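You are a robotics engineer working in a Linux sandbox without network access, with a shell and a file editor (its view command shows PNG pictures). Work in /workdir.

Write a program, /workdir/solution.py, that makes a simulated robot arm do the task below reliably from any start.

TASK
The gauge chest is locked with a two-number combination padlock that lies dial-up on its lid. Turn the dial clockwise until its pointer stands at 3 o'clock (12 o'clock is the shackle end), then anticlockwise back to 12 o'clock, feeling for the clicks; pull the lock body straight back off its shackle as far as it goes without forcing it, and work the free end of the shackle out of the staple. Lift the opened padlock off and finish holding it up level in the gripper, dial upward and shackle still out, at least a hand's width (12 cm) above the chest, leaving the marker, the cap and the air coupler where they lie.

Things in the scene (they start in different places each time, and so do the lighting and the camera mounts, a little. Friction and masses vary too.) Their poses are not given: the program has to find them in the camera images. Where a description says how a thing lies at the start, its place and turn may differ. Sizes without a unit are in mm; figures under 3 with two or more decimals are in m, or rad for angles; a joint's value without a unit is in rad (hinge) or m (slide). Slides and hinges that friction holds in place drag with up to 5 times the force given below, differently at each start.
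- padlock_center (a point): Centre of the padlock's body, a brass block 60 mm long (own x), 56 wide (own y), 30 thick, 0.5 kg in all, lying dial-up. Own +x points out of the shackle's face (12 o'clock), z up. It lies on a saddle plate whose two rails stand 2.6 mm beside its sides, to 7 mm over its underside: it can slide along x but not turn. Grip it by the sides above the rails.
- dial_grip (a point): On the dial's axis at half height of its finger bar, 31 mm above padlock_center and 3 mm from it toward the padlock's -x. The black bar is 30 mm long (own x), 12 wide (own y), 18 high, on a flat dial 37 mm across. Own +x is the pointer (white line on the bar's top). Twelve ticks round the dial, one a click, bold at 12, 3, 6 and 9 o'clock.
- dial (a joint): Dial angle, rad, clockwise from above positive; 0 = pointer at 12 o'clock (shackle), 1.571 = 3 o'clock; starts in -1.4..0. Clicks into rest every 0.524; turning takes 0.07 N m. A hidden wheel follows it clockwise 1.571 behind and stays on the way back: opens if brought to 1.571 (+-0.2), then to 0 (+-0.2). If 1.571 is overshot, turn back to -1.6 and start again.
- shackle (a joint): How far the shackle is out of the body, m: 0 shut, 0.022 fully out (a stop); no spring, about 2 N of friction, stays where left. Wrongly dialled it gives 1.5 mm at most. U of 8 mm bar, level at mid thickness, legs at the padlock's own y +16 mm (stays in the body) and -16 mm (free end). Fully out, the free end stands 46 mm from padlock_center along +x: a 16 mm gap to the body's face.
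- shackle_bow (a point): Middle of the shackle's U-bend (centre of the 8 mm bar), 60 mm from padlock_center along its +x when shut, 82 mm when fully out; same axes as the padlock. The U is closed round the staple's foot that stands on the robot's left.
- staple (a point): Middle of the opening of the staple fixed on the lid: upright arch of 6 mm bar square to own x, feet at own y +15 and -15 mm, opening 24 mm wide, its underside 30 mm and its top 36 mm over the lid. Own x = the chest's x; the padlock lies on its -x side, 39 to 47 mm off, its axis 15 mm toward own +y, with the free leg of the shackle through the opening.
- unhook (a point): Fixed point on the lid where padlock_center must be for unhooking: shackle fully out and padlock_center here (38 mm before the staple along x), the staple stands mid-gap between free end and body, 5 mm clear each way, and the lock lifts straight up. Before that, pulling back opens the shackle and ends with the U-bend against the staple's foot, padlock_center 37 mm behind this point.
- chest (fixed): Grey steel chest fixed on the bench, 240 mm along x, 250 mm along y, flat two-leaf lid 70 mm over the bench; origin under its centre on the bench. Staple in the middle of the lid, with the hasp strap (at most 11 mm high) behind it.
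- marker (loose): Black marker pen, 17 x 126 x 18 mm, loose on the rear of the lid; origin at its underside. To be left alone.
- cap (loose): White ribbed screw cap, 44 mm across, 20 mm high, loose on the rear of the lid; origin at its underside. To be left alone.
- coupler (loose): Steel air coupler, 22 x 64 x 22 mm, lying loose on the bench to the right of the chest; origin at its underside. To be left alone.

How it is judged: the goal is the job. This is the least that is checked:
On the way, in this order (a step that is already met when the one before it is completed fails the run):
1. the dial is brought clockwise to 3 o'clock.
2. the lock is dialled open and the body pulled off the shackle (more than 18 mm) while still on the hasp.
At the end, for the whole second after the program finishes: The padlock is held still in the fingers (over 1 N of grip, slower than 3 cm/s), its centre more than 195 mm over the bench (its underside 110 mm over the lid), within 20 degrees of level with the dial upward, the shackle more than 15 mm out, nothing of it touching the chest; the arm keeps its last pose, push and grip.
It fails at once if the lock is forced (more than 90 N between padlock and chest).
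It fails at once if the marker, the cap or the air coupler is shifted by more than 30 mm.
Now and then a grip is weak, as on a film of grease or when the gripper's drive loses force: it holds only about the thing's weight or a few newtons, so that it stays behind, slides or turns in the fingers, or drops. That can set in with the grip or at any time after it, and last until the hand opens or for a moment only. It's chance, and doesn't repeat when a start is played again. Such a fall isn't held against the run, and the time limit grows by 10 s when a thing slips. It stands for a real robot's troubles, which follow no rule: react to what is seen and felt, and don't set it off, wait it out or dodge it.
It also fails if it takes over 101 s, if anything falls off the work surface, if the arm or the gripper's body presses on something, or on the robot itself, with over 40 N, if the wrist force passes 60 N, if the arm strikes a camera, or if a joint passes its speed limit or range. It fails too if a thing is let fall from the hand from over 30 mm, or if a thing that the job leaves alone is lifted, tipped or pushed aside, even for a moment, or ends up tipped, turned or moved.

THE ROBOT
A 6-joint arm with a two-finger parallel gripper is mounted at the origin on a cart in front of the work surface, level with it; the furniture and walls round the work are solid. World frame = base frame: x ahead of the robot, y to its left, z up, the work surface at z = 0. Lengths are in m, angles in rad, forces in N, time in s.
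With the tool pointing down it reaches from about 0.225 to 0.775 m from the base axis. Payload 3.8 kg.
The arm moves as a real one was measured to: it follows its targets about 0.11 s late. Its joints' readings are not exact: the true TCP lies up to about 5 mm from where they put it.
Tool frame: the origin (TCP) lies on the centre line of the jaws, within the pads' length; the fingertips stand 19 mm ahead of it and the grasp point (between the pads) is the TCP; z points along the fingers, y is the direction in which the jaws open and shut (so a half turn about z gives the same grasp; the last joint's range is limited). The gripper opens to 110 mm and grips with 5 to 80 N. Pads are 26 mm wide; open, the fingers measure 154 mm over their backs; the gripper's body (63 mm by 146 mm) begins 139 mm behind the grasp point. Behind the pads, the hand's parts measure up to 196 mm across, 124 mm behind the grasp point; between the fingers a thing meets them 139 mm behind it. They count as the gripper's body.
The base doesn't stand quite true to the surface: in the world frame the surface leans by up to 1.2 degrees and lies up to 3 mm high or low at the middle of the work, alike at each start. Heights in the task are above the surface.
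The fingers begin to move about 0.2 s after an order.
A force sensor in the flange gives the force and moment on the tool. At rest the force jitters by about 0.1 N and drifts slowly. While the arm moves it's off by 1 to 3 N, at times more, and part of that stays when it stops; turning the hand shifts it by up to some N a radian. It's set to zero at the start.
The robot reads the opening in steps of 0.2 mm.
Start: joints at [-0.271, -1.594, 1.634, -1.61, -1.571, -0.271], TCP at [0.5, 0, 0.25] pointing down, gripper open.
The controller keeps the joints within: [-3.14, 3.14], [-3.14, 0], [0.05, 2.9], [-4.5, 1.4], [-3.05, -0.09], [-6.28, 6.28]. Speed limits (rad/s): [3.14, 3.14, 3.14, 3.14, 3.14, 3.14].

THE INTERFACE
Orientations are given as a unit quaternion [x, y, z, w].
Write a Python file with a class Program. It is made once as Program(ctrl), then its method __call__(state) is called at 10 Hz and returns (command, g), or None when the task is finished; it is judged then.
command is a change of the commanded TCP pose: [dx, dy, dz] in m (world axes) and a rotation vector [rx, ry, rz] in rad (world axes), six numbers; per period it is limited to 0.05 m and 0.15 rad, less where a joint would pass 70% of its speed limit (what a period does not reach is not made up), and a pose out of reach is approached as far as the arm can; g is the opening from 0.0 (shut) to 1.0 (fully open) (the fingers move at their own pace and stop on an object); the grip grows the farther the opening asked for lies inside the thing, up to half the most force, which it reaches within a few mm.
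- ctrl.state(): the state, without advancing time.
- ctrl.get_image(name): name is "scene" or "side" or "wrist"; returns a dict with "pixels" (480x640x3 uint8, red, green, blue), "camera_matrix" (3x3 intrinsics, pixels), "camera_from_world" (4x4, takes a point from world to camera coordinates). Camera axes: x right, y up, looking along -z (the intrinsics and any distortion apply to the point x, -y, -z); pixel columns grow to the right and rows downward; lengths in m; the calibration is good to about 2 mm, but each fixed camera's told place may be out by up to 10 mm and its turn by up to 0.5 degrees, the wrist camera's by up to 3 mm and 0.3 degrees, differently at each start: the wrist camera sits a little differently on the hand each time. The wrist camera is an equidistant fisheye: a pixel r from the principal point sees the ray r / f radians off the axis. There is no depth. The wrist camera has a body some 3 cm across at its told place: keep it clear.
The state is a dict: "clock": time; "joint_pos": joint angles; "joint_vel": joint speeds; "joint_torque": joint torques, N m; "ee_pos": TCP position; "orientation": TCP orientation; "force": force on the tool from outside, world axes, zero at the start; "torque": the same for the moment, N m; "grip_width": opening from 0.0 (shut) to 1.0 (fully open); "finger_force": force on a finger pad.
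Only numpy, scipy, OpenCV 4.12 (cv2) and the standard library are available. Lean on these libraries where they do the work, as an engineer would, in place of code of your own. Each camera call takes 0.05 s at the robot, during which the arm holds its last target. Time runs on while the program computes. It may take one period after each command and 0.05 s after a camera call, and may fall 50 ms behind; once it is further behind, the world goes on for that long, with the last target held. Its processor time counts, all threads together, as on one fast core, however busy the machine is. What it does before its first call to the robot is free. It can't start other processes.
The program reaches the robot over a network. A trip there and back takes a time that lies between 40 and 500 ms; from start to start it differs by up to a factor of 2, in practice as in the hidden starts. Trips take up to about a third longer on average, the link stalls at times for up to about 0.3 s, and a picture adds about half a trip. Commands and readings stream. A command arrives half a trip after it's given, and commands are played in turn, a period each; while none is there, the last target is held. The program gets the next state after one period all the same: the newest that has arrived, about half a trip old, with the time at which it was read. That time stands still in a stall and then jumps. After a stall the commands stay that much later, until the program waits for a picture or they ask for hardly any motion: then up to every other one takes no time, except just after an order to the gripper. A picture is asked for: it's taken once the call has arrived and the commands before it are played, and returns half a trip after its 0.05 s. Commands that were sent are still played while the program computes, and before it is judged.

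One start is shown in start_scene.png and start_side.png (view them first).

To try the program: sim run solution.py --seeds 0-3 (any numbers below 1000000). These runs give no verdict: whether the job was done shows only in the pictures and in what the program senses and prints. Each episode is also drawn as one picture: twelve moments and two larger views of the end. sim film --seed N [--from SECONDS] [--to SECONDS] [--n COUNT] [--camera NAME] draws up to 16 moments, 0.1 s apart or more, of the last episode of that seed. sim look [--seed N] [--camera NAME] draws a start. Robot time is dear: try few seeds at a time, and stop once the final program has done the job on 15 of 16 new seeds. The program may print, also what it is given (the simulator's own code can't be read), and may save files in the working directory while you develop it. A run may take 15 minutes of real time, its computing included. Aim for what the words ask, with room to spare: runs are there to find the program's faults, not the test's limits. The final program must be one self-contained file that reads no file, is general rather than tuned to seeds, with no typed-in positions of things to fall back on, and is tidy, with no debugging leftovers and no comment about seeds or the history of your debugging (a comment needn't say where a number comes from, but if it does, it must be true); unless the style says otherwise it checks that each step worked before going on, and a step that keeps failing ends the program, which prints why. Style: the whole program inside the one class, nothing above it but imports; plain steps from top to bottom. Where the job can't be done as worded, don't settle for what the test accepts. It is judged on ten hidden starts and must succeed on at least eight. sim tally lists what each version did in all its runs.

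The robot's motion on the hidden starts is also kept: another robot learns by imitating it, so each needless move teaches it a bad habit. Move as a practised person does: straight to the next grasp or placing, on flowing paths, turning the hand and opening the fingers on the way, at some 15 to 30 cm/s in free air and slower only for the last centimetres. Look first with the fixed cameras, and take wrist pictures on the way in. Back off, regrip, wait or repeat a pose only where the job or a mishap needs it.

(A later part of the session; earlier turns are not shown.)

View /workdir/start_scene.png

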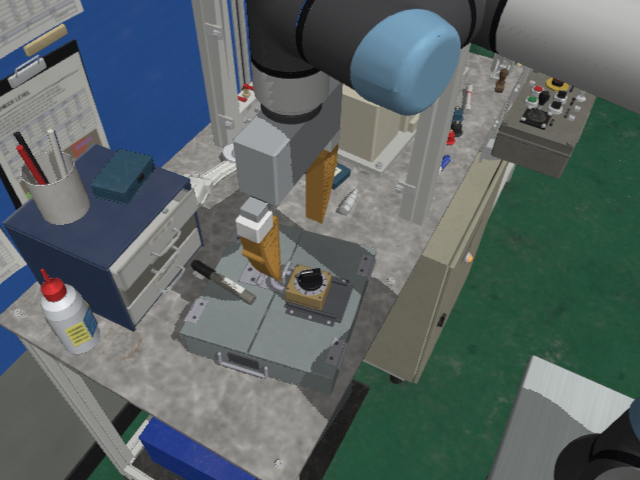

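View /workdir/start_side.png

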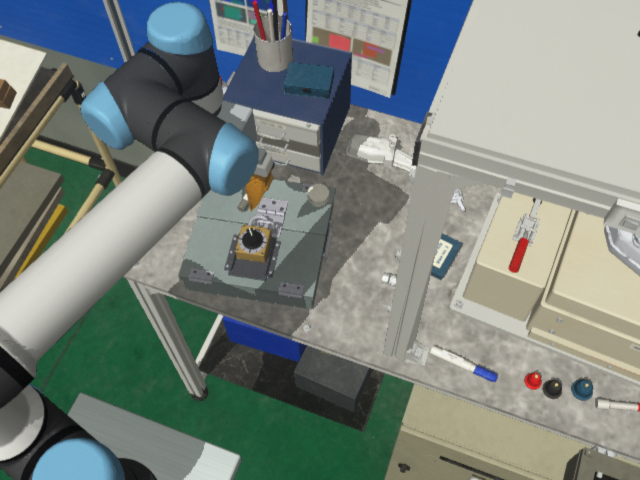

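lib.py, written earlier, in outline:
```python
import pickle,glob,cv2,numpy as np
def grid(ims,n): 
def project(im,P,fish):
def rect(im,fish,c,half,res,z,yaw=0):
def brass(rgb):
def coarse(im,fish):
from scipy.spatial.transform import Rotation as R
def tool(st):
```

```bash
cd /workdir; (cat lib.py vis.py; cat <<'E'
import time
np.set_printoptions(suppress=True,precision=3,linewidth=170)
class Program(V):
    def __init__(s, ctrl):
        s.c=ctrl; s.gen=s.run(); s.out=[]; s.log=[]; s.tag=''
    def __call__(s,st):
        s.st=st; r=next(s.gen,None); s.log.append((s.tag,st,s.p.copy(),s.g))
        if r is None: pickle.dump((s.out,s.log),open('/workdir/d/r%d.pkl'%(time.time()*1000),'wb'))
        return r
    def step(s,p):
        d=p-s.p; s.p=np.array(p); return np.r_[d[:3],0,0,d[3]],s.g
    def move(s,p,n,w=2):
        a=s.p.copy()
        k=np.minimum(1,np.minimum(np.arange(1,n+1),np.arange(n,0,-1))/3); 
        for u in np.cumsum(k)/k.sum(): yield s.step(a+(p-a)*u)
        for k in range(w): yield s.step(s.p)
    def pic(s,guess):
        im=dict(s.c.get_image('wrist'),fisheye=True); st=s.c.state()
        if guess is None:
            s.m,_=s.mount(im,tool(st)); v,x,y,yaw=coarse(im,True); guess=[x,y,.104,yaw]
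        S=np.eye(4);S[:3,3]=tool(st)[:3,:3]@s.m; im['camera_from_world']=im['camera_from_world']@S
        p,a,b,e,_=s.fit(im,guess)
        L=s.chroma(im)[2]; A=np.arange(-np.pi,np.pi,.02)[:,None]; r=np.linspace(-.002,.013,12)
        sc=s.sample(im,L,s.place(p,r*np.cos(A),-r*np.sin(A),.025)).mean(1); dial=A[sc.argmax(),0]
        print(s.tag,p*1e3,a,b,round(e,2),'dial',round(dial,3),'hand',s.p*1e3); s.out.append((s.tag,im,st,p)); return p,dial
    def run(s):
        s.p=np.r_[s.st['ee_pos'],0]; s.g=1; s.tag='start'
        L,dial=s.pic(None); s.g=0.0
        yield from s.move(L+[0,0,.07,-dial],16); s.tag='hover'
        L2,dial2=s.pic(L); 
        yield from s.move(L2+[0,0,.048,-dial],8,5); s.tag='touch'; f0=s.st['force']
        for i in range(45):
            yield s.step(s.p+[0,0,-.0002,0])
            if s.st['force'][2]-f0[2]>6: break
        s.tag='up'; yield from s.move(L2+[0,0,.07,-dial],4,0); s.g=.36; yield from s.move(s.p,1,8)
        s.tag='hover2'; L,dial=s.pic(L); rail=L[3]
        yield from s.move(L+[0,0,.030,-dial],7,0); s.g=0.05; s.tag='close'
        yield from s.move(s.p,1,9); s.tag='cw'; s.pic(L)
        yield from s.move(L+[0,0,.030,-np.pi/2-.06],int((dial*-1+1.63)/.06)+2); s.pic(L); s.tag='ccw'
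        yield from s.move(L+[0,0,.030,.06],16); s.pic(L); s.g=.72; s.tag='open'
        yield from s.move(s.p,1,9); L,_=s.pic(L); L[3]=rail
        G=np.r_[s.place(L,.003,0,0),rail]; s.tag='down'
        yield from s.move(G,6,0); s.g=.42; s.tag='grip'; yield from s.move(s.p,1,9); s.pic(L)
        ax=np.array([np.cos(rail),np.sin(rail),0,0]); s.tag='pull'; f0=s.st['force']
        yield from s.move(G-ax*.025+[0,0,.002,0],14,0); s.tag='creep'
        for i in range(40):
            yield s.step(s.p-ax*.0004)
            if (s.st['force']-f0)@ax[:3]>20: break
        yield from s.move(s.p,1,3); s.pic(L+s.p-G); s.tag='fwd'
        yield from s.move(s.p+ax*.038+[0,0,.002,0],10); s.pic(L+s.p-G); s.tag='lift'
        yield from s.move(s.p+[0,0,.14,0],14); s.pic(L+s.p-G)
E
) > probe.py; sim run probe.py --seeds 1-2 | cut -c1-200
cat > pl.py <<'E'
from lib import *
import sys
np.set_printoptions(suppress=True,precision=1,linewidth=190)
out,log=pickle.load(open(sorted(glob.glob('d/r*.pkl'))[int(sys.argv[1])],'rb'))
for tag,st,p,g in log:
    if len(sys.argv)>2 and tag not in sys.argv[2].split(','): continue
    yaw=R.from_quat(st['orientation']).as_matrix()[:,1]; yaw=np.arctan2(-yaw[0],yaw[1])
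    print(f"{tag:6s}{st['clock']:6.2f}",p[:3]*1e3,f"{p[3]:.2f}",st['ee_pos']*1e3,f"{yaw:.2f}",st['force'],f"tz {st['torque'][2]:.3f} g {g*110:.0f} w {st['grip_width']*110:.1f} ff {st['finger_force']:.1f}")
E
python3 pl.py -1
```

```text
seed 1: ran (28.37 s, 0.43 s of it while the program computed)
  peaks (forces smoothed over 0.04 s; joint_speed as a share of its limit): {'wrist_N': 27.17, 'joint_speed': 0.39}
  printed:
    start [513.456 -97.306 104.578 142.427] 56 40 0.2 dial -0.502 hand [500.005   0.012 250.092   0.   ]
    hover [515.045 -96.733 105.42  142.478] 42 30 0.23 dial -0.522 hand [513.456 -97.306 174.578 644.02 ]
    hover2 [515.003 -96.687 105.23  142.766] 48 30 0.22 dial -0.522 hand [515.045 -96.733 175.42  644.071]
    cw [515.236 -96.574 106.162 142.57 ] 33 20 0.32 dial -0.522 hand [515.003 -96.687 135.23  664.358]
    cw [515.1   -96.501 105.067  42.126] 32 20 0.29 dial 1.558 hand [  515.003   -96.687   135.23  -1488.031]
    ccw [514.779 -96.857 105.117 240.898] 32 20 0.24 dial -0.002 hand [515.003 -96.687 135.23  202.766]
    open [514.821 -96.842 105.585 240.   ] 54 40 0.25 dial -0.002 hand [515.003 -96.687 135.23  202.766]
    grip [514.896 -96.98  105.686 233.471] 50 39 0.28 dial -0.022 hand [517.791 -96.415 105.585 142.766]
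    creep [ 485.96  -101.56   109.24   213.846] 49 40 0.39 dial 0.038 hand [ 485.127 -101.11   107.585  142.766]
    fwd [520.306 -96.058 109.807 215.963] 48 40 0.33 dial 0.018 hand [522.74  -95.704 109.585 142.766]
    lift [520.653 -96.149 249.709 215.402] 48 39 0.33 dial 0.018 hand [522.74  -95.704 249.585 142.766]
seed 2: ran (29.97 s, 0.62 s of it while the program computed)
  peaks (forces smoothed over 0.04 s; joint_speed as a share of its limit): {'wrist_N': 27.72, 'joint_speed': 0.38}
  printed:
    start [ 495.505  -79.333  105.523 -148.542] 53 40 0.19 dial -1.042 hand [499.987   0.029 250.083   0.   ]
    hover [ 497.087  -79.018  105.015 -148.128] 40 30 0.19 dial -1.022 hand [495.505 -79.333 175.523 893.051]
    hover2 [ 497.118  -78.823  105.382 -149.364] 51 40 0.23 dial -1.062 hand [497.087 -79.018 175.015 893.465]
    cw [ 497.109  -78.795  105.73  -148.88 ] 35 30 0.33 dial -1.002 hand [497.118 -78.823 135.382 912.229]
    cw [ 496.856  -78.991  105.119 -246.188] 30 20 0.3 dial 1.498 hand [  497.118   -78.823   135.382 -1780.16 ]
    ccw [496.883 -79.334 105.625 -40.673] 31 20 0.24 dial 0.038 hand [497.118 -78.823 135.382 -89.364]
    open [496.872 -79.41  105.687 -41.849] 54 40 0.24 dial -0.042 hand [497.118 -78.823 135.382 -89.364]
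    grip [496.827 -79.601 105.684 -50.271] 54 40 0.3 dial -0.042 hand [ 499.838  -79.857  105.687 -149.364]
    creep [465.341 -75.176 109.629 -81.363] 52 40 0.39 dial 0.018 hand [ 464.041  -74.47   107.687 -149.364]
    fwd [499.625 -79.945 109.926 -81.097] 52 40 0.36 dial -0.042 hand [ 501.618  -80.125  109.687 -149.364]
    lift [499.878 -80.037 249.836 -81.092] 53 40 0.37 dial -0.002 hand [ 501.618  -80.125  249.687 -149.364]
seed 1 drawn, picture: /workdir/pics/film_12_1.png
seed 2 drawn, picture: /workdir/pics/film_12_2.png
2 run
start   0.00 [499.9  -1.9 248.3] 0.02 [500.    0.  250.1] 0.00 [0. 0. 0.] tz 0.002 g 0 w 110.0 ff 0.0
start   0.36 [499.7  -5.6 244.8] 0.06 [500.   -0.  250.1] -0.00 [0.1 0.  0.1] tz 0.003 g 0 w 110.0 ff 0.0
start   0.46 [499.3 -11.3 239.4] 0.13 [500.   -0.1 250. ] 0.00 [0.1 0.3 0. ] tz -0.009 g 0 w 110.0 ff 0.0
start   0.56 [499.  -17.  234.1] 0.19 [500.   -1.6 248.6] 0.02 [0.3 0.7 0.7] tz -0.020 g 0 w 110.0 ff 0.0
start   0.66 [498.7 -22.6 228.8] 0.26 [499.8  -4.8 245.6] 0.05 [0.1 1.4 0.6] tz -0.006 g 0 w 93.1 ff 0.0
start   0.76 [498.4 -28.3 223.5] 0.32 [499.5  -9.7 241. ] 0.11 [0.3 0.1 0.1] tz -0.014 g 0 w 54.5 ff 0.0
start   0.86 [498.1 -34.  218.1] 0.38 [499.2 -15.2 235.8] 0.17 [1.  0.5 0.3] tz -0.002 g 0 w 14.0 ff 0.0
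start   0.95 [497.7 -39.7 212.8] 0.45 [498.9 -20.4 230.9] 0.23 [0.1 0.8 0.6] tz -0.000 g 0 w 2.1 ff 0.0
start   1.06 [497.4 -45.3 207.5] 0.51 [498.5 -26.6 225.1] 0.30 [-0.1  0.4  0.7] tz -0.011 g 0 w 0.5 ff 0.0
start   1.16 [497.1 -51.  202.2] 0.57 [498.2 -32.2 219.8] 0.36 [-0.2  0.6  0.7] tz -0.007 g 0 w 0.5 ff 0.0
start   1.26 [496.8 -56.7 196.8] 0.64 [497.9 -37.9 214.5] 0.43 [-0.   0.5 -0. ] tz -0.018 g 0 w 0.5 ff 0.0
start   1.34 [496.5 -62.3 191.5] 0.70 [497.7 -42.7 210.1] 0.48 [ 0.4  0.8 -0.8] tz -0.018 g 0 w 0.5 ff 0.0
start   1.46 [496.1 -68.  186.2] 0.77 [497.2 -49.2 203.8] 0.55 [ 1.   1.8 -0.9] tz -0.039 g 0 w 0.5 ff 0.0
start   1.56 [495.8 -73.7 180.8] 0.83 [496.9 -54.9 198.5] 0.62 [ 0.2  2.4 -0.3] tz -0.021 g 0 w 0.5 ff 0.0
start   1.66 [495.6 -77.4 177.3] 0.87 [496.6 -60.6 193.2] 0.68 [-0.3  1.5 -0.1] tz -0.027 g 0 w 0.5 ff 0.0
start   1.76 [495.5 -79.3 175.5] 0.89 [496.3 -66.3 187.8] 0.75 [ 0.9  0.9 -0.2] tz -0.036 g 0 w 0.5 ff 0.0
start   1.85 [495.5 -79.3 175.5] 0.89 [496.  -71.3 183.1] 0.80 [ 0.4  2.  -0.6] tz -0.017 g 0 w 0.5 ff 0.0
start   1.96 [495.5 -79.3 175.5] 0.89 [495.7 -75.8 178.9] 0.85 [-0.3  2.   0.1] tz -0.010 g 0 w 0.5 ff 0.0
hover   2.06 [495.6 -79.3 174.3] 0.89 [495.5 -78.4 176.4] 0.88 [ 0.4  1.3 -0.6] tz -0.014 g 0 w 0.5 ff 0.0
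hover   2.51 [495.8 -79.3 171.8] 0.89 [495.5 -79.4 175.5] 0.89 [-0.1  2.3  0.3] tz -0.015 g 0 w 0.5 ff 0.0
hover   2.61 [496.  -79.2 168. ] 0.89 [495.5 -79.4 175.4] 0.89 [-0.1  2.3  0.5] tz -0.018 g 0 w 0.5 ff 0.0
hover   2.70 [496.3 -79.2 164.3] 0.89 [495.6 -79.3 174.6] 0.89 [-0.2  1.9  0.9] tz -0.015 g 0 w 0.5 ff 0.0
hover   2.81 [496.6 -79.1 160.5] 0.89 [495.8 -79.3 172.4] 0.89 [-0.1  2.   0.5] tz -0.005 g 0 w 0.5 ff 0.0
hover   2.90 [496.8 -79.1 156.8] 0.89 [496.  -79.3 169.4] 0.89 [-0.4  2.5 -0. ] tz -0.023 g 0 w 0.5 ff 0.0
hover   3.01 [497.  -79.  154.3] 0.89 [496.2 -79.2 165.4] 0.89 [-0.1  1.8  0.2] tz -0.021 g 0 w 0.5 ff 0.0
hover   3.11 [497.1 -79.  153. ] 0.89 [496.5 -79.1 161.9] 0.89 [0.2 2.  0.4] tz -0.015 g 0 w 0.5 ff 0.0
hover   3.21 [497.1 -79.  153. ] 0.89 [496.7 -79.1 158.5] 0.89 [0.1 1.5 0.2] tz -0.025 g 0 w 0.5 ff 0.0
hover   3.31 [497.1 -79.  153. ] 0.89 [496.9 -79.1 155.6] 0.89 [0.4 1.4 0.5] tz -0.033 g 0 w 0.5 ff 0.0
hover   3.40 [497.1 -79.  153. ] 0.89 [497.  -79.  153.9] 0.89 [0.4 1.9 0.3] tz -0.024 g 0 w 0.5 ff 0.0
hover   3.51 [497.1 -79.  153. ] 0.89 [497.  -79.  153.1] 0.89 [0.5 1.9 0.6] tz -0.035 g 0 w 0.5 ff 0.0
hover   3.59 [497.1 -79.  153. ] 0.89 [497.1 -79.  153.1] 0.89 [0.5 1.7 0.5] tz -0.029 g 0 w 0.5 ff 0.0
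touch   3.70 [497.1 -79.  152.8] 0.89 [497.1 -79.  153. ] 0.89 [0.2 1.8 0.7] tz -0.031 g 0 w 0.5 ff 0.0
touch   3.80 [497.1 -79.  152.6] 0.89 [497.1 -79.  153. ] 0.89 [0.5 1.8 0.7] tz -0.020 g 0 w 0.5 ff 0.0
touch   3.91 [497.1 -79.  152.4] 0.89 [497.1 -79.  153. ] 0.89 [0.4 1.7 0.5] tz -0.027 g 0 w 0.5 ff 0.0
touch   4.01 [497.1 -79.  152.2] 0.89 [497.1 -79.  152.9] 0.89 [0.7 1.9 0.6] tz -0.037 g 0 w 0.5 ff 0.0
touch   4.11 [497.1 -79.  152. ] 0.89 [497.1 -79.1 152.7] 0.89 [0.5 2.  0.7] tz -0.025 g 0 w 0.5 ff 0.0
touch   4.21 [497.1 -79.  151.8] 0.89 [497.1 -79.  152.5] 0.89 [0.3 1.9 0.8] tz -0.016 g 0 w 0.5 ff 0.0
touch   4.31 [497.1 -79.  151.6] 0.89 [497.1 -79.1 152.3] 0.89 [0.5 1.8 0.7] tz -0.006 g 0 w 0.5 ff 0.0
touch   4.41 [497.1 -79.  151.4] 0.89 [497.1 -79.  152.1] 0.89 [0.5 1.8 0.9] tz -0.019 g 0 w 0.5 ff 0.0
touch   4.51 [497.1 -79.  151.2] 0.89 [497.1 -79.  151.9] 0.89 [0.5 2.1 0.9] tz -0.045 g 0 w 0.5 ff 0.0
touch   4.61 [497.1 -79.  151. ] 0.89 [497.1 -79.  151.7] 0.89 [0.6 1.8 1. ] tz -0.043 g 0 w 0.5 ff 0.0
touch   4.69 [497.1 -79.  150.8] 0.89 [497.1 -79.1 151.6] 0.89 [0.7 1.9 1.1] tz -0.036 g 0 w 0.5 ff 0.0
touch   4.81 [497.1 -79.  150.6] 0.89 [497.1 -79.1 151.3] 0.89 [0.7 2.3 0.5] tz -0.029 g 0 w 0.5 ff 0.0
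touch   4.91 [497.1 -79.  150.4] 0.89 [497.1 -79.1 151.1] 0.89 [0.7 2.  0.7] tz -0.033 g 0 w 0.5 ff 0.0
touch   5.00 [497.1 -79.  150.2] 0.89 [497.1 -79.  151. ] 0.89 [0.6 2.1 0.6] tz -0.028 g 0 w 0.5 ff 0.0
touch   5.10 [497.1 -79.  150. ] 0.89 [497.1 -79.  150.7] 0.89 [0.8 1.9 0.6] tz -0.020 g 0 w 0.5 ff 0.0
touch   5.20 [497.1 -79.  149.8] 0.89 [497.1 -79.  150.5] 0.89 [0.6 2.2 0.5] tz -0.048 g 0 w 0.5 ff 0.0
touch   5.31 [497.1 -79.  149.6] 0.89 [497.1 -79.  150.3] 0.89 [0.5 2.3 0.7] tz -0.033 g 0 w 0.5 ff 0.0
touch   5.41 [497.1 -79.  149.4] 0.89 [497.1 -79.  150.1] 0.89 [0.4 2.3 0.9] tz -0.045 g 0 w 0.5 ff 0.0
touch   5.51 [497.1 -79.  149.2] 0.89 [497.1 -79.  149.9] 0.89 [0.1 2.  0.9] tz -0.022 g 0 w 0.5 ff 0.0
touch   5.60 [497.1 -79.  149. ] 0.89 [497.1 -79.1 149.8] 0.89 [0.3 2.2 0.8] tz -0.028 g 0 w 0.5 ff 0.0
touch   5.70 [497.1 -79.  148.8] 0.89 [497.1 -79.  149.6] 0.89 [0.3 2.1 1.5] tz -0.033 g 0 w 0.5 ff 0.3
touch   5.80 [497.1 -79.  148.6] 0.89 [497.1 -79.1 149.4] 0.89 [-0.   2.1  2.6] tz -0.031 g 0 w 0.5 ff 0.8
touch   5.90 [497.1 -79.  148.4] 0.89 [497.2 -79.1 149.3] 0.89 [-0.5  2.4  3.9] tz -0.043 g 0 w 0.5 ff 1.5
touch   6.01 [497.1 -79.  148.2] 0.89 [497.2 -79.1 149.2] 0.89 [-1.   2.5  5.4] tz -0.034 g 0 w 0.5 ff 2.2
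touch   6.10 [497.1 -79.  148. ] 0.89 [497.2 -79.1 149.1] 0.89 [-1.3  2.8  6.6] tz -0.036 g 0 w 0.5 ff 2.9
up      6.21 [497.1 -79.  152.5] 0.89 [497.3 -79.1 149. ] 0.89 [-1.8  2.9  8.2] tz -0.037 g 0 w 0.5 ff 3.7
up      6.30 [497.1 -79.  161.5] 0.89 [497.3 -79.1 148.9] 0.89 [-1.9  3.   9.4] tz -0.024 g 0 w 0.5 ff 4.3
up      6.40 [497.1 -79.  170.5] 0.89 [497.3 -79.1 148.8] 0.89 [-2.5  2.9  9.9] tz -0.033 g 0 w 0.5 ff 4.8
up      6.50 [497.1 -79.  175. ] 0.89 [497.  -79.  150.7] 0.89 [-0.1  1.6 -0.9] tz -0.024 g 0 w 0.5 ff 0.0
up      6.60 [497.1 -79.  175. ] 0.89 [497.  -79.  156.9] 0.89 [-0.4  1.2 -1. ] tz -0.028 g 40 w 0.5 ff 0.0
up      6.71 [497.1 -79.  175. ] 0.89 [497.1 -79.1 166.2] 0.89 [ 1.1  2.1 -0.7] tz -0.016 g 40 w 0.5 ff 0.0
up      6.80 [497.1 -79.  175. ] 0.89 [497.2 -79.1 172.1] 0.89 [1.1 2.3 0.1] tz -0.027 g 40 w 0.5 ff 0.0
up      6.91 [497.1 -79.  175. ] 0.89 [497.2 -79.1 174.7] 0.89 [0.  2.2 0.1] tz -0.031 g 40 w 0.5 ff 0.0
up      7.00 [497.1 -79.  175. ] 0.89 [497.1 -79.1 175. ] 0.89 [ 0.2  2.2 -0.3] tz -0.028 g 40 w 9.6 ff 0.0
up      7.10 [497.1 -79.  175. ] 0.89 [497.1 -79.  175. ] 0.89 [-0.1  2.1 -0.3] tz -0.014 g 40 w 34.9 ff 0.0
up      7.20 [497.1 -79.  175. ] 0.89 [497.1 -79.1 175.1] 0.89 [ 0.1  1.9 -0.2] tz -0.013 g 40 w 39.1 ff 0.0
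up      7.31 [497.1 -79.  175. ] 0.89 [497.1 -79.  175. ] 0.89 [ 0.1  2.2 -0.1] tz -0.042 g 40 w 39.5 ff 0.0
up      7.40 [497.1 -79.  175. ] 0.89 [497.1 -79.  175. ] 0.89 [-0.1  2.  -0.2] tz -0.035 g 40 w 39.5 ff 0.0
hover2  7.50 [497.1 -79.  172.4] 0.89 [497.1 -79.  175. ] 0.89 [-0.   2.  -0.2] tz -0.022 g 40 w 39.5 ff 0.0
hover2  7.91 [497.1 -79.  167.1] 0.90 [497.1 -79.  175. ] 0.89 [ 0.1  2.3 -0.3] tz -0.015 g 40 w 39.5 ff 0.0
hover2  8.00 [497.1 -78.9 159.2] 0.90 [497.1 -79.1 174.9] 0.89 [0.2 2.1 0.3] tz -0.037 g 40 w 39.5 ff 0.0
hover2  8.11 [497.1 -78.9 151.2] 0.90 [497.2 -79.  172.7] 0.89 [0.6 2.2 1.4] tz -0.030 g 40 w 39.5 ff 0.0
hover2  8.20 [497.1 -78.9 143.3] 0.91 [497.2 -79.  168.6] 0.90 [0.2 1.9 1. ] tz -0.018 g 40 w 39.5 ff 0.0
hover2  8.31 [497.1 -78.8 138. ] 0.91 [497.2 -79.  161.5] 0.90 [-0.   2.6 -0.1] tz -0.030 g 40 w 39.5 ff 0.0
hover2  8.40 [497.1 -78.8 135.4] 0.91 [497.2 -79.  154.3] 0.90 [0.6 2.2 0.4] tz -0.028 g 40 w 39.5 ff 0.0
close   8.51 [497.1 -78.8 135.4] 0.91 [497.1 -78.9 146.1] 0.91 [ 0.   1.8 -0.3] tz -0.022 g 6 w 39.5 ff 0.0
close   8.60 [497.1 -78.8 135.4] 0.91 [497.1 -78.8 140.7] 0.91 [ 0.5  1.9 -0.6] tz -0.012 g 6 w 39.5 ff 0.0
close   8.71 [497.1 -78.8 135.4] 0.91 [497.1 -78.8 136.7] 0.91 [ 0.2  1.9 -0.7] tz -0.009 g 6 w 39.5 ff 0.0
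close   8.81 [497.1 -78.8 135.4] 0.91 [497.  -78.8 135.6] 0.91 [0.4 1.5 0.2] tz -0.023 g 6 w 39.5 ff 0.0
close   8.91 [497.1 -78.8 135.4] 0.91 [497.1 -78.8 135.4] 0.91 [0.2 2.  0.2] tz -0.020 g 6 w 25.5 ff 0.0
close   9.01 [497.1 -78.8 135.4] 0.91 [497.1 -78.9 135.4] 0.91 [0.1 2.  0.6] tz -0.057 g 6 w 9.6 ff 40.0
close   9.11 [497.1 -78.8 135.4] 0.91 [497.1 -78.8 135.4] 0.91 [0.1 2.  0.4] tz -0.059 g 6 w 9.6 ff 40.0
close   9.20 [497.1 -78.8 135.4] 0.91 [497.1 -78.8 135.4] 0.91 [0.1 2.  0.5] tz -0.064 g 6 w 9.6 ff 40.0
close   9.30 [497.1 -78.8 135.4] 0.91 [497.1 -78.8 135.4] 0.91 [0.2 1.9 0.3] tz -0.049 g 6 w 9.6 ff 40.0
close   9.40 [497.1 -78.8 135.4] 0.91 [497.1 -78.8 135.4] 0.91 [0.2 2.  0.5] tz -0.054 g 6 w 9.6 ff 40.0
cw      9.51 [497.1 -78.8 135.4] 0.89 [497.1 -78.9 135.4] 0.91 [0.4 1.9 0.6] tz -0.037 g 6 w 9.6 ff 40.0
cw      9.97 [497.1 -78.8 135.4] 0.85 [497.1 -78.8 135.4] 0.91 [0.4 1.8 0.4] tz -0.050 g 6 w 9.6 ff 40.0
cw     10.07 [497.1 -78.8 135.4] 0.79 [497.1 -78.8 135.4] 0.91 [0.2 1.8 0.3] tz -0.032 g 6 w 9.6 ff 40.0
cw     10.17 [497.1 -78.8 135.4] 0.73 [497.1 -78.8 135.4] 0.90 [0.2 1.8 0.6] tz 0.027 g 6 w 9.6 ff 40.0
cw     10.28 [497.1 -78.8 135.4] 0.67 [497.1 -78.8 135.4] 0.86 [0.2 1.9 0.1] tz 0.053 g 6 w 9.6 ff 40.0
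cw     10.37 [497.1 -78.8 135.4] 0.61 [497.1 -78.8 135.4] 0.82 [0.1 1.7 0.6] tz 0.058 g 6 w 9.6 ff 40.0
cw     10.46 [497.1 -78.8 135.4] 0.55 [497.1 -78.9 135.4] 0.76 [-1.3  0.4  1.3] tz 0.209 g 6 w 9.6 ff 40.0
cw     10.57 [497.1 -78.8 135.4] 0.48 [497.  -79.  135.4] 0.69 [-1.   0.5  0.5] tz 0.048 g 6 w 9.6 ff 40.0
cw     10.68 [497.1 -78.8 135.4] 0.42 [497.  -79.  135.4] 0.63 [-0.4  0.8  1.1] tz 0.039 g 6 w 9.6 ff 40.0
cw     10.78 [497.1 -78.8 135.4] 0.36 [497.  -79.  135.4] 0.57 [-0.7  0.1  1.2] tz 0.014 g 6 w 9.6 ff 40.0
cw     10.86 [497.1 -78.8 135.4] 0.30 [497.  -79.  135.4] 0.52 [-1.3 -0.4  1.4] tz -0.008 g 6 w 9.6 ff 40.0
cw     10.97 [497.1 -78.8 135.4] 0.24 [497.  -79.  135.4] 0.45 [-0.8 -0.1  1.8] tz -0.020 g 6 w 9.6 ff 40.0
cw     11.07 [497.1 -78.8 135.4] 0.18 [497.  -79.  135.4] 0.39 [-0.8 -0.3  1.9] tz -0.021 g 6 w 9.6 ff 40.0
cw     11.17 [497.1 -78.8 135.4] 0.12 [497.  -79.  135.4] 0.33 [-1.3  0.2  0.7] tz -0.023 g 6 w 9.6 ff 40.0
cw     11.28 [497.1 -78.8 135.4] 0.06 [497.  -79.  135.4] 0.26 [-1.4  0.2  1.8] tz 0.096 g 6 w 9.6 ff 40.0
cw     11.38 [497.1 -78.8 135.4] -0.01 [497.  -79.  135.4] 0.20 [-1.2 -1.5  0.6] tz 0.046 g 6 w 9.6 ff 40.0
cw     11.47 [497.1 -78.8 135.4] -0.07 [497.  -79.  135.4] 0.15 [-1.  -1.2  1.2] tz 0.026 g 6 w 9.6 ff 40.0
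cw     11.57 [497.1 -78.8 135.4] -0.13 [497.  -79.  135.4] 0.08 [-0.8 -0.9  0.5] tz 0.030 g 6 w 9.6 ff 40.0
cw     11.68 [497.1 -78.8 135.4] -0.19 [497.  -79.  135.4] 0.02 [-1.7 -1.3  0.4] tz 0.010 g 6 w 9.6 ff 40.0
cw     11.78 [497.1 -78.8 135.4] -0.25 [497.  -79.  135.4] -0.04 [-1.  -0.9  1.4] tz -0.017 g 6 w 9.6 ff 40.0
cw     11.87 [497.1 -78.8 135.4] -0.31 [497.  -79.  135.4] -0.10 [-0.7 -1.6  0.7] tz 0.014 g 6 w 9.6 ff 40.0
cw     11.97 [497.1 -78.8 135.4] -0.37 [497.  -79.  135.4] -0.16 [-1.1 -0.9  1.1] tz 0.002 g 6 w 9.6 ff 40.0
cw     12.07 [497.1 -78.8 135.4] -0.43 [497.  -79.  135.4] -0.22 [-0.9 -1.3  0.2] tz -0.033 g 6 w 9.6 ff 40.0
cw     12.17 [497.1 -78.8 135.4] -0.50 [497.  -79.  135.4] -0.28 [-1.3 -0.7  0.1] tz 0.182 g 6 w 9.6 ff 40.0
cw     12.27 [497.1 -78.8 135.4] -0.56 [497.  -79.  135.4] -0.34 [-1.  -2.3  0.9] tz 0.032 g 6 w 9.6 ff 40.0
cw     12.37 [497.1 -78.8 135.4] -0.62 [497.  -78.9 135.4] -0.40 [-1.7 -1.2  0.6] tz 0.015 g 6 w 9.6 ff 40.0
cw     12.47 [497.1 -78.8 135.4] -0.68 [497.  -79.  135.4] -0.47 [-1.7 -2.2  0.3] tz 0.033 g 6 w 9.6 ff 40.0
cw     12.57 [497.1 -78.8 135.4] -0.74 [497.  -79.  135.4] -0.53 [-1.4 -1.8  0.3] tz 0.028 g 6 w 9.6 ff 40.0
cw     12.68 [497.1 -78.8 135.4] -0.80 [497.1 -79.  135.4] -0.59 [-2.1 -1.9  1.3] tz -0.014 g 6 w 9.6 ff 40.0
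< truncated lines 147-150 >
...9.  135.4] -0.83 [-1.6 -2.3  0.7] tz 0.035 g 6 w 9.6 ff 40.0
cw     13.18 [497.1 -78.8 135.4] -1.11 [497.1 -79.  135.4] -0.89 [-2.2 -2.2  0.6] tz 0.036 g 6 w 9.6 ff 40.0
cw     13.28 [497.1 -78.8 135.4] -1.17 [497.1 -79.  135.4] -0.96 [-2.4 -1.2  0.9] tz 0.030 g 6 w 9.6 ff 40.0
cw     13.38 [497.1 -78.8 135.4] -1.23 [497.1 -79.  135.4] -1.02 [-2.1 -2.3  0.3] tz 0.023 g 6 w 9.6 ff 40.0
cw     13.47 [497.1 -78.8 135.4] -1.29 [497.1 -79.  135.4] -1.08 [-2.4 -2.   0.3] tz 0.015 g 6 w 9.6 ff 40.0
cw     13.57 [497.1 -78.8 135.4] -1.35 [497.1 -78.9 135.4] -1.14 [-2.9 -2.2  0.3] tz -0.014 g 6 w 9.6 ff 40.0
cw     13.67 [497.1 -78.8 135.4] -1.41 [497.1 -79.  135.4] -1.20 [-2.6 -2.4  0.6] tz 0.006 g 6 w 9.6 ff 40.0
cw     13.78 [497.1 -78.8 135.4] -1.47 [497.1 -79.  135.4] -1.26 [-2.4 -1.9  0.6] tz -0.010 g 6 w 9.6 ff 40.0
cw     13.88 [497.1 -78.8 135.4] -1.54 [497.1 -79.  135.5] -1.32 [-3.3 -2.   0.2] tz 0.141 g 6 w 9.6 ff 40.0
cw     13.96 [497.1 -78.8 135.4] -1.60 [497.1 -79.  135.4] -1.37 [-3.1 -1.5  0.6] tz 0.051 g 6 w 9.6 ff 40.0
cw     14.07 [497.1 -78.8 135.4] -1.66 [497.1 -79.  135.4] -1.44 [-2.9 -2.   0.7] tz 0.033 g 6 w 9.6 ff 40.0
cw     14.17 [497.1 -78.8 135.4] -1.72 [497.1 -79.  135.4] -1.50 [-2.2 -2.1  1. ] tz 0.002 g 6 w 9.6 ff 40.0
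cw     14.28 [497.1 -78.8 135.4] -1.76 [497.1 -79.  135.4] -1.57 [-3.6 -1.9  0. ] tz -0.007 g 6 w 9.6 ff 40.0
cw     14.38 [497.1 -78.8 135.4] -1.78 [497.1 -79.  135.4] -1.63 [-3.1 -2.3  0.1] tz -0.014 g 6 w 9.6 ff 40.0
cw     14.47 [497.1 -78.8 135.4] -1.78 [497.1 -79.  135.4] -1.69 [-3.8 -1.9  0.3] tz -0.037 g 6 w 9.6 ff 40.0
cw     14.57 [497.1 -78.8 135.4] -1.78 [497.1 -79.  135.4] -1.73 [-3.9 -1.2  1. ] tz -0.041 g 6 w 9.6 ff 40.0
ccw    14.68 [497.1 -78.8 135.4] -1.74 [497.1 -79.  135.4] -1.77 [-3.6 -1.3  0.7] tz -0.055 g 6 w 9.6 ff 40.0
ccw    15.08 [497.1 -78.8 135.4] -1.66 [497.1 -79.  135.5] -1.78 [-4.  -1.6  0.4] tz -0.043 g 6 w 9.6 ff 40.0
ccw    15.18 [497.1 -78.8 135.4] -1.54 [497.1 -79.  135.5] -1.78 [-4.3 -1.2  0.7] tz -0.090 g 6 w 9.6 ff 40.0
ccw    15.28 [497.1 -78.8 135.4] -1.42 [497.1 -79.  135.5] -1.75 [-4.4 -1.2  1.5] tz -0.096 g 6 w 9.6 ff 40.0
ccw    15.38 [497.1 -78.8 135.4] -1.30 [497.1 -79.  135.4] -1.68 [-4.5 -1.3  1.5] tz -0.057 g 6 w 9.6 ff 40.0
ccw    15.48 [497.1 -78.8 135.4] -1.18 [497.1 -79.  135.4] -1.57 [-4.6 -2.2  1.8] tz -0.041 g 6 w 9.6 ff 40.0
ccw    15.58 [497.1 -78.8 135.4] -1.06 [497.1 -79.  135.4] -1.45 [-3.9 -1.8  1. ] tz -0.016 g 6 w 9.6 ff 40.0
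ccw    15.68 [497.1 -78.8 135.4] -0.93 [497.1 -79.  135.5] -1.33 [-3.  -1.5  1.6] tz -0.014 g 6 w 9.6 ff 40.0
ccw    15.78 [497.1 -78.8 135.4] -0.81 [496.9 -79.  135.4] -1.21 [-5.3 -1.6  2.9] tz -0.101 g 6 w 9.6 ff 40.0
ccw    15.88 [497.1 -78.8 135.4] -0.69 [496.9 -79.  135.4] -1.10 [-4.6 -2.3  1.8] tz -0.100 g 6 w 9.6 ff 40.0
ccw    15.98 [497.1 -78.8 135.4] -0.57 [497.  -79.1 135.4] -0.97 [-3.1 -3.4  0.7] tz -0.059 g 6 w 9.6 ff 40.0
ccw    16.07 [497.1 -78.8 135.4] -0.45 [496.9 -79.1 135.4] -0.86 [-3.5 -2.7  0.5] tz -0.024 g 6 w 9.6 ff 40.0
ccw    16.18 [497.1 -78.8 135.4] -0.33 [497.  -79.1 135.4] -0.74 [-3.5 -3.   0.8] tz -0.026 g 6 w 9.6 ff 40.0
ccw    16.27 [497.1 -78.8 135.4] -0.21 [496.9 -79.1 135.4] -0.63 [-2.7 -2.9  0.8] tz -0.002 g 6 w 9.6 ff 40.0
ccw    16.38 [497.1 -78.8 135.4] -0.13 [497.  -79.2 135.4] -0.49 [-3.1 -3.6  1.5] tz -0.036 g 6 w 9.6 ff 40.0
ccw    16.48 [497.1 -78.8 135.4] -0.09 [497.  -79.1 135.4] -0.37 [-2.1 -3.4  0.6] tz -0.035 g 6 w 9.6 ff 40.0
ccw    16.57 [497.1 -78.8 135.4] -0.09 [497.  -79.2 135.4] -0.26 [-2.1 -3.1  0.4] tz 0.004 g 6 w 9.6 ff 40.0
ccw    16.68 [497.1 -78.8 135.4] -0.09 [497.  -79.2 135.5] -0.16 [-2.6 -2.4  0.1] tz 0.012 g 6 w 9.6 ff 40.0
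open   16.78 [497.1 -78.8 135.4] -0.09 [497.  -79.1 135.4] -0.11 [-2.4 -3.   0.3] tz 0.019 g 79 w 9.6 ff 40.0
open   17.32 [497.1 -78.8 135.4] -0.09 [497.  -79.1 135.4] -0.09 [-2.  -2.5  0.9] tz 0.037 g 79 w 9.6 ff 40.0
open   17.42 [497.1 -78.8 135.4] -0.09 [497.  -79.2 135.4] -0.09 [-1.9 -2.1  0.3] tz 0.042 g 79 w 9.6 ff 40.0
open   17.51 [497.1 -78.8 135.4] -0.09 [497.  -79.1 135.4] -0.09 [-1.9 -2.4  0.5] tz 0.040 g 79 w 9.6 ff 40.0
open   17.61 [497.1 -78.8 135.4] -0.09 [497.1 -78.9 135.4] -0.09 [-0.1 -0.6  0.1] tz 0.013 g 79 w 23.9 ff 0.0
open   17.71 [497.1 -78.8 135.4] -0.09 [497.1 -78.8 135.4] -0.09 [ 0.1 -0.9 -0.2] tz -0.007 g 79 w 61.5 ff 0.0
open   17.81 [497.1 -78.8 135.4] -0.09 [497.2 -78.9 135.4] -0.09 [-0.1 -0.6 -0.1] tz 0.002 g 79 w 77.0 ff 0.0
open   17.91 [497.1 -78.8 135.4] -0.09 [497.2 -78.9 135.4] -0.09 [-0.2 -0.6  0.1] tz 0.024 g 79 w 78.8 ff 0.0
open   18.00 [497.1 -78.8 135.4] -0.09 [497.1 -78.8 135.4] -0.09 [-0.  -0.7 -0.1] tz -0.005 g 79 w 79.1 ff 0.0
open   18.12 [497.1 -78.8 135.4] -0.09 [497.1 -78.8 135.4] -0.09 [ 0.  -0.7 -0.1] tz -0.001 g 79 w 79.3 ff 0.0
down   18.22 [497.3 -78.9 132.9] -0.09 [497.1 -78.8 135.4] -0.09 [-0.2 -0.4  0. ] tz -0.013 g 79 w 79.3 ff 0.0
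down   18.56 [497.8 -79.1 128. ] -0.10 [497.1 -78.8 135.4] -0.09 [-0.1 -0.7 -0.2] tz -0.004 g 79 w 79.3 ff 0.0
down   18.65 [498.5 -79.3 120.5] -0.12 [497.2 -78.9 135.3] -0.09 [-0.  -0.5  0.4] tz -0.002 g 79 w 79.3 ff 0.0
down   18.76 [499.2 -79.6 113.1] -0.13 [497.4 -78.9 133.4] -0.09 [-0.2 -0.   0.6] tz -0.005 g 79 w 79.3 ff 0.0
down   18.86 [499.6 -79.8 108.2] -0.14 [497.7 -79.1 129.5] -0.10 [0.1 0.1 0.6] tz -0.006 g 79 w 79.3 ff 0.0
down   18.96 [499.8 -79.9 105.7] -0.15 [498.3 -79.3 123.8] -0.11 [0.  0.4 0.5] tz 0.009 g 79 w 79.3 ff 0.0
grip   18.97 [499.8 -79.9 105.7] -0.15 [498.3 -79.3 123.2] -0.11 [-0.1  0.3  0.1] tz 0.005 g 46 w 79.3 ff 0.0
grip   19.16 [499.8 -79.9 105.7] -0.15 [499.3 -79.6 110.8] -0.14 [-0.3 -0.1 -0.1] tz 0.014 g 46 w 79.3 ff 0.0
grip   19.25 [499.8 -79.9 105.7] -0.15 [499.5 -79.7 108.6] -0.14 [-0.3 -0.5  0.4] tz 0.012 g 46 w 79.3 ff 0.0
grip   19.36 [499.8 -79.9 105.7] -0.15 [499.7 -79.8 106.9] -0.15 [-0.  -0.4 -0.1] tz -0.015 g 46 w 79.3 ff 0.0
grip   19.46 [499.8 -79.9 105.7] -0.15 [499.8 -79.9 105.9] -0.15 [ 0.2 -0.5 -0. ] tz 0.003 g 46 w 79.3 ff 0.0
grip   19.55 [499.8 -79.9 105.7] -0.15 [499.8 -79.9 105.7] -0.15 [-0.1 -0.5  0.2] tz 0.007 g 46 w 72.3 ff 0.0
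grip   19.65 [499.8 -79.9 105.7] -0.15 [499.9 -79.7 105.7] -0.15 [0.2 1.  0.3] tz -0.058 g 46 w 55.0 ff 38.5
grip   19.76 [499.8 -79.9 105.7] -0.15 [499.9 -79.7 105.7] -0.15 [0.1 0.8 0.7] tz -0.063 g 46 w 55.0 ff 38.5
grip   19.86 [499.8 -79.9 105.7] -0.15 [499.9 -79.7 105.7] -0.15 [0.1 0.8 0.4] tz -0.069 g 46 w 55.0 ff 38.5
grip   19.96 [499.8 -79.9 105.7] -0.15 [499.9 -79.7 105.7] -0.15 [0.2 1.  0.5] tz -0.073 g 46 w 55.0 ff 38.5
pull   20.06 [499.2 -79.8 105.7] -0.15 [499.9 -79.7 105.7] -0.15 [0.1 0.9 0.5] tz -0.064 g 46 w 55.0 ff 38.5
pull   20.48 [497.8 -79.5 105.9] -0.15 [499.8 -79.7 105.7] -0.15 [0.2 0.9 0.4] tz -0.062 g 46 w 55.0 ff 38.5
pull   20.57 [495.7 -79.2 106. ] -0.15 [499.8 -79.7 105.7] -0.15 [ 0.9  0.8 -0.3] tz -0.072 g 46 w 55.0 ff 38.5
pull   20.68 [493.7 -78.9 106.2] -0.15 [499.5 -79.7 105.7] -0.15 [ 2.6  0.1 -2.2] tz -0.005 g 46 w 55.0 ff 38.6
pull   20.78 [491.6 -78.6 106.4] -0.15 [498.2 -79.6 105.8] -0.15 [ 2.  -0.2 -3. ] tz -0.007 g 46 w 55.0 ff 38.6
pull   20.88 [489.5 -78.3 106.5] -0.15 [496.3 -79.3 105.8] -0.15 [ 1.4 -1.2 -4.2] tz -0.024 g 46 w 55.0 ff 38.5
pull   20.98 [487.5 -78.  106.7] -0.15 [494.3 -79.  105.9] -0.15 [ 1.4 -1.2 -5. ] tz -0.038 g 46 w 55.0 ff 38.5
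pull   21.07 [485.4 -77.7 106.9] -0.15 [492.2 -78.7 105.9] -0.15 [ 1.1 -0.9 -5.7] tz -0.045 g 46 w 55.0 ff 38.5
pull   21.18 [483.4 -77.4 107. ] -0.15 [490.3 -78.5 106.1] -0.15 [ 5.8 -2.4 -7.4] tz -0.050 g 46 w 55.0 ff 38.5
pull   21.27 [481.3 -77.1 107.2] -0.15 [488.9 -78.4 106.6] -0.15 [ 9.  -2.9 -8.3] tz -0.069 g 46 w 55.0 ff 38.4
pull   21.38 [479.2 -76.8 107.4] -0.15 [486.7 -78.1 106.8] -0.15 [ 9.2 -4.1 -8.6] tz -0.181 g 46 w 55.0 ff 38.3
pull   21.48 [477.2 -76.4 107.5] -0.15 [484.7 -77.9 107. ] -0.15 [ 9.  -4.9 -8.3] tz -0.207 g 46 w 55.0 ff 38.3
pull   21.58 [475.8 -76.2 107.6] -0.15 [482.7 -77.7 107.2] -0.15 [ 8.8 -5.4 -8.4] tz -0.235 g 46 w 55.0 ff 38.2
pull   21.68 [475.1 -76.1 107.7] -0.15 [480.8 -77.5 107.3] -0.15 [ 8.9 -6.2 -8.2] tz -0.295 g 46 w 55.0 ff 38.2
creep  21.78 [474.7 -76.1 107.7] -0.15 [478.6 -77.2 107.5] -0.15 [ 8.9 -6.6 -8.5] tz -0.330 g 46 w 54.7 ff 38.2
creep  21.88 [474.3 -76.  107.7] -0.15 [477.  -77.1 107.6] -0.15 [ 8.9 -7.8 -8.1] tz -0.374 g 46 w 54.7 ff 38.1
creep  21.98 [473.9 -76.  107.7] -0.15 [476.1 -77.  107.7] -0.15 [ 9.  -7.8 -8.4] tz -0.394 g 46 w 54.7 ff 38.1
creep  22.08 [473.5 -75.9 107.7] -0.15 [475.5 -76.8 107.8] -0.15 [ 9.  -7.3 -8.3] tz -0.357 g 46 w 54.7 ff 38.2
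creep  22.18 [473.1 -75.8 107.7] -0.15 [475.  -76.8 107.8] -0.15 [ 8.6 -7.1 -8. ] tz -0.354 g 46 w 54.7 ff 38.2
creep  22.28 [472.7 -75.8 107.7] -0.15 [474.6 -76.7 107.8] -0.15 [ 8.7 -7.3 -7.9] tz -0.387 g 46 w 54.7 ff 38.2
creep  22.38 [472.3 -75.7 107.7] -0.15 [474.3 -76.7 107.8] -0.15 [ 9.2 -7.6 -7.9] tz -0.376 g 46 w 54.7 ff 38.2
creep  22.48 [472.  -75.7 107.7] -0.15 [473.9 -76.7 107.8] -0.15 [ 8.8 -7.8 -8.4] tz -0.404 g 46 w 54.7 ff 38.2
creep  22.58 [471.6 -75.6 107.7] -0.15 [473.5 -76.6 107.8] -0.15 [ 8.9 -8.2 -8.2] tz -0.412 g 46 w 54.7 ff 38.1
creep  22.68 [471.2 -75.5 107.7] -0.15 [473.1 -76.6 107.8] -0.15 [ 8.8 -8.2 -8.3] tz -0.432 g 46 w 54.7 ff 38.1
creep  22.78 [470.8 -75.5 107.7] -0.15 [472.7 -76.5 107.8] -0.15 [ 8.2 -8.3 -7.9] tz -0.441 g 46 w 54.7 ff 38.1
creep  22.88 [470.4 -75.4 107.7] -0.15 [472.3 -76.5 107.8] -0.15 [ 8.9 -7.1 -8.1] tz -0.368 g 46 w 54.7 ff 38.3
creep  22.98 [470.  -75.4 107.7] -0.15 [471.9 -76.3 107.8] -0.15 [ 8.5 -7.2 -7.8] tz -0.390 g 46 w 54.7 ff 38.3
creep  23.08 [469.6 -75.3 107.7] -0.15 [471.5 -76.3 107.8] -0.15 [ 8.6 -7.4 -7.9] tz -0.395 g 46 w 54.7 ff 38.3
creep  23.18 [469.2 -75.2 107.7] -0.15 [471.2 -76.2 107.8] -0.15 [ 8.7 -7.6 -7.5] tz -0.414 g 46 w 54.7 ff 38.3
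creep  23.27 [468.8 -75.2 107.7] -0.15 [470.8 -76.3 107.8] -0.15 [ 8.3 -7.8 -7.7] tz -0.428 g 46 w 54.7 ff 38.2
creep  23.38 [468.4 -75.1 107.7] -0.15 [470.3 -76.2 107.8] -0.15 [ 8.5 -7.6 -7.5] tz -0.441 g 46 w 54.7 ff 38.2
creep  23.48 [468.  -75.1 107.7] -0.15 [470.  -76.2 107.8] -0.15 [ 8.3 -7.9 -7.5] tz -0.429 g 46 w 54.7 ff 38.2
creep  23.57 [467.6 -75.  107.7] -0.15 [469.6 -76.1 107.8] -0.15 [ 8.4 -8.3 -7.4] tz -0.456 g 46 w 54.7 ff 38.2
creep  23.68 [467.2 -74.9 107.7] -0.15 [469.2 -76.  107.8] -0.15 [ 8.5 -8.1 -7.4] tz -0.472 g 46 w 54.7 ff 38.2
creep  23.77 [466.8 -74.9 107.7] -0.15 [468.8 -76.  107.8] -0.15 [ 8.2 -8.2 -7.3] tz -0.492 g 46 w 54.7 ff 38.2
creep  23.88 [466.4 -74.8 107.7] -0.15 [468.4 -75.9 107.8] -0.15 [ 8.7 -6.9 -7.2] tz -0.398 g 46 w 54.7 ff 38.3
creep  23.98 [466.  -74.8 107.7] -0.15 [468.  -75.8 107.8] -0.15 [ 8.1 -7.5 -7.3] tz -0.411 g 46 w 54.5 ff 38.4
creep  24.08 [465.6 -74.7 107.7] -0.15 [467.7 -75.7 107.9] -0.15 [10.  -7.5 -7.4] tz -0.430 g 46 w 54.5 ff 38.4
creep  24.18 [465.2 -74.6 107.7] -0.15 [467.5 -75.7 108. ] -0.15 [11.2 -7.5 -7. ] tz -0.345 g 46 w 54.5 ff 38.5
creep  24.24 [464.8 -74.6 107.7] -0.15 [467.4 -75.6 108. ] -0.15 [13.  -6.5 -8. ] tz -0.321 g 46 w 54.5 ff 38.5
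creep  24.38 [464.4 -74.5 107.7] -0.15 [467.1 -75.5 108.1] -0.15 [16.  -6.7 -8.6] tz -0.279 g 46 w 54.5 ff 38.6
creep  24.48 [464.  -74.5 107.7] -0.15 [467.  -75.3 108.2] -0.15 [18.  -6.6 -9. ] tz -0.226 g 46 w 54.5 ff 38.7
creep  24.57 [464.  -74.5 107.7] -0.15 [466.8 -75.3 108.3] -0.15 [20.  -6.2 -9.4] tz -0.195 g 46 w 54.5 ff 38.8
creep  24.68 [464.  -74.5 107.7] -0.15 [466.6 -75.2 108.4] -0.15 [ 22.5  -6.1 -10.1] tz -0.152 g 46 w 54.3 ff 38.9
creep  24.78 [464.  -74.5 107.7] -0.15 [466.5 -75.1 108.5] -0.15 [ 24.5  -6.  -10.3] tz -0.105 g 46 w 54.3 ff 39.0
creep  24.88 [464.  -74.5 107.7] -0.15 [466.4 -75.1 108.6] -0.15 [ 25.1  -5.9 -10.6] tz -0.114 g 46 w 54.3 ff 39.0
fwd    24.98 [465.6 -74.7 107.8] -0.15 [466.4 -75.1 108.6] -0.15 [ 25.1  -6.2 -10.4] tz -0.097 g 46 w 54.3 ff 39.0
fwd    25.42 [468.7 -75.2 107.9] -0.15 [466.4 -75.1 108.6] -0.15 [ 25.1  -6.2 -10.6] tz -0.108 g 46 w 54.3 ff 39.0
fwd    25.51 [473.4 -75.9 108.2] -0.15 [466.5 -75.1 108.5] -0.15 [23.6 -5.8 -9.9] tz -0.112 g 46 w 54.3 ff 39.0
fwd    25.62 [478.1 -76.6 108.4] -0.15 [466.9 -75.1 108.3] -0.15 [13.2 -4.3 -8.2] tz -0.117 g 46 w 54.3 ff 39.0
fwd    25.72 [482.8 -77.3 108.7] -0.15 [468.  -75.2 107.7] -0.15 [-1.  -1.8 -5.6] tz -0.009 g 46 w 54.3 ff 39.1
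fwd    25.82 [487.5 -78.  108.9] -0.15 [471.7 -75.6 107.6] -0.15 [-0.5 -0.3 -6.1] tz 0.009 g 46 w 54.3 ff 39.1
fwd    25.92 [492.2 -78.7 109.2] -0.15 [476.3 -76.2 107.9] -0.15 [ 0.2 -1.  -6.5] tz -0.003 g 46 w 54.3 ff 39.1
fwd    26.01 [496.9 -79.4 109.4] -0.15 [480.6 -76.9 108.1] -0.15 [-0.4 -0.4 -5.9] tz 0.014 g 46 w 54.3 ff 39.1
fwd    26.12 [500.1 -79.9 109.6] -0.15 [485.7 -77.6 108.4] -0.15 [-0.8 -1.3 -5.8] tz 0.020 g 46 w 54.3 ff 39.1
fwd    26.22 [501.6 -80.1 109.7] -0.15 [490.4 -78.4 108.6] -0.15 [-0.9 -0.3 -6.1] tz 0.009 g 46 w 54.3 ff 39.1
fwd    26.32 [501.6 -80.1 109.7] -0.15 [495.  -79.  108.9] -0.15 [-0.8 -0.7 -6.5] tz -0.003 g 46 w 54.3 ff 39.1
fwd    26.42 [501.6 -80.1 109.7] -0.15 [498.5 -79.6 109.1] -0.15 [-0.2 -0.2 -5.9] tz 0.009 g 46 w 54.3 ff 39.1
lift   26.51 [501.6 -80.1 113.6] -0.15 [500.4 -79.9 109.1] -0.15 [-0.3 -0.7 -6.2] tz 0.007 g 46 w 54.3 ff 39.1
lift   26.86 [501.6 -80.1 121.4] -0.15 [501.2 -80.  109.2] -0.15 [-1.1 -1.1 -6.1] tz 0.003 g 46 w 54.3 ff 39.1
lift   26.96 [501.6 -80.1 133. ] -0.15 [501.1 -79.9 109.4] -0.15 [-1.2 -1.1 -7.3] tz 0.003 g 46 w 54.3 ff 39.1
lift   27.06 [501.6 -80.1 144.7] -0.15 [501.1 -79.9 112.3] -0.15 [-0.5 -0.3 -7.4] tz -0.016 g 46 w 54.3 ff 39.1
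lift   27.16 [501.6 -80.1 156.4] -0.15 [501.1 -79.9 118.9] -0.15 [ 0.3 -0.3 -7.4] tz 0.001 g 46 w 54.3 ff 39.1
lift   27.26 [501.6 -80.1 168. ] -0.15 [501.2 -80.  128.8] -0.15 [-0.5 -0.  -6.8] tz 0.009 g 46 w 54.3 ff 39.1
lift   27.35 [501.6 -80.1 179.7] -0.15 [501.3 -80.  138.8] -0.15 [-0.7 -0.  -7.1] tz 0.021 g 46 w 54.3 ff 39.1
lift   27.44 [501.6 -80.1 191.4] -0.15 [501.4 -80.  149.3] -0.15 [-0.8 -0.8 -6.3] tz -0.007 g 46 w 54.3 ff 39.1
lift   27.55 [501.6 -80.1 203. ] -0.15 [501.3 -80.  161.1] -0.15 [-0.7 -0.9 -6.7] tz -0.004 g 46 w 54.3 ff 39.1
lift   27.66 [501.6 -80.1 214.7] -0.15 [501.4 -80.  173.6] -0.15 [-0.7 -1.  -6.5] tz -0.005 g 46 w 54.3 ff 39.1
lift   27.76 [501.6 -80.1 226.4] -0.15 [501.4 -80.  185.2] -0.15 [-0.4  0.  -6.3] tz 0.014 g 46 w 54.3 ff 39.1
lift   27.86 [501.6 -80.1 238. ] -0.15 [501.4 -80.1 196.9] -0.15 [-1.  -0.5 -6.7] tz 0.007 g 46 w 54.3 ff 39.1
lift   27.96 [501.6 -80.1 245.8] -0.15 [501.4 -80.  208.6] -0.15 [ 0.2 -0.1 -6.9] tz -0.013 g 46 w 54.3 ff 39.1
lift   28.06 [501.6 -80.1 249.7] -0.15 [501.4 -80.1 220.2] -0.15 [-0.6 -1.4 -6.8] tz -0.004 g 46 w 54.3 ff 39.1
lift   28.16 [501.6 -80.1 249.7] -0.15 [501.5 -80.1 231.8] -0.15 [-0.9 -1.3 -6.3] tz -0.021 g 46 w 54.3 ff 39.1
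lift   28.26 [501.6 -80.1 249.7] -0.15 [501.5 -80.1 241.2] -0.15 [ 0.1 -0.9 -5.5] tz 0.007 g 46 w 54.3 ff 39.1
lift   28.35 [501.6 -80.1 249.7] -0.15 [501.5 -80.1 246.6] -0.15 [-0.3 -0.8 -4.9] tz 0.005 g 46 w 54.3 ff 39.1
```

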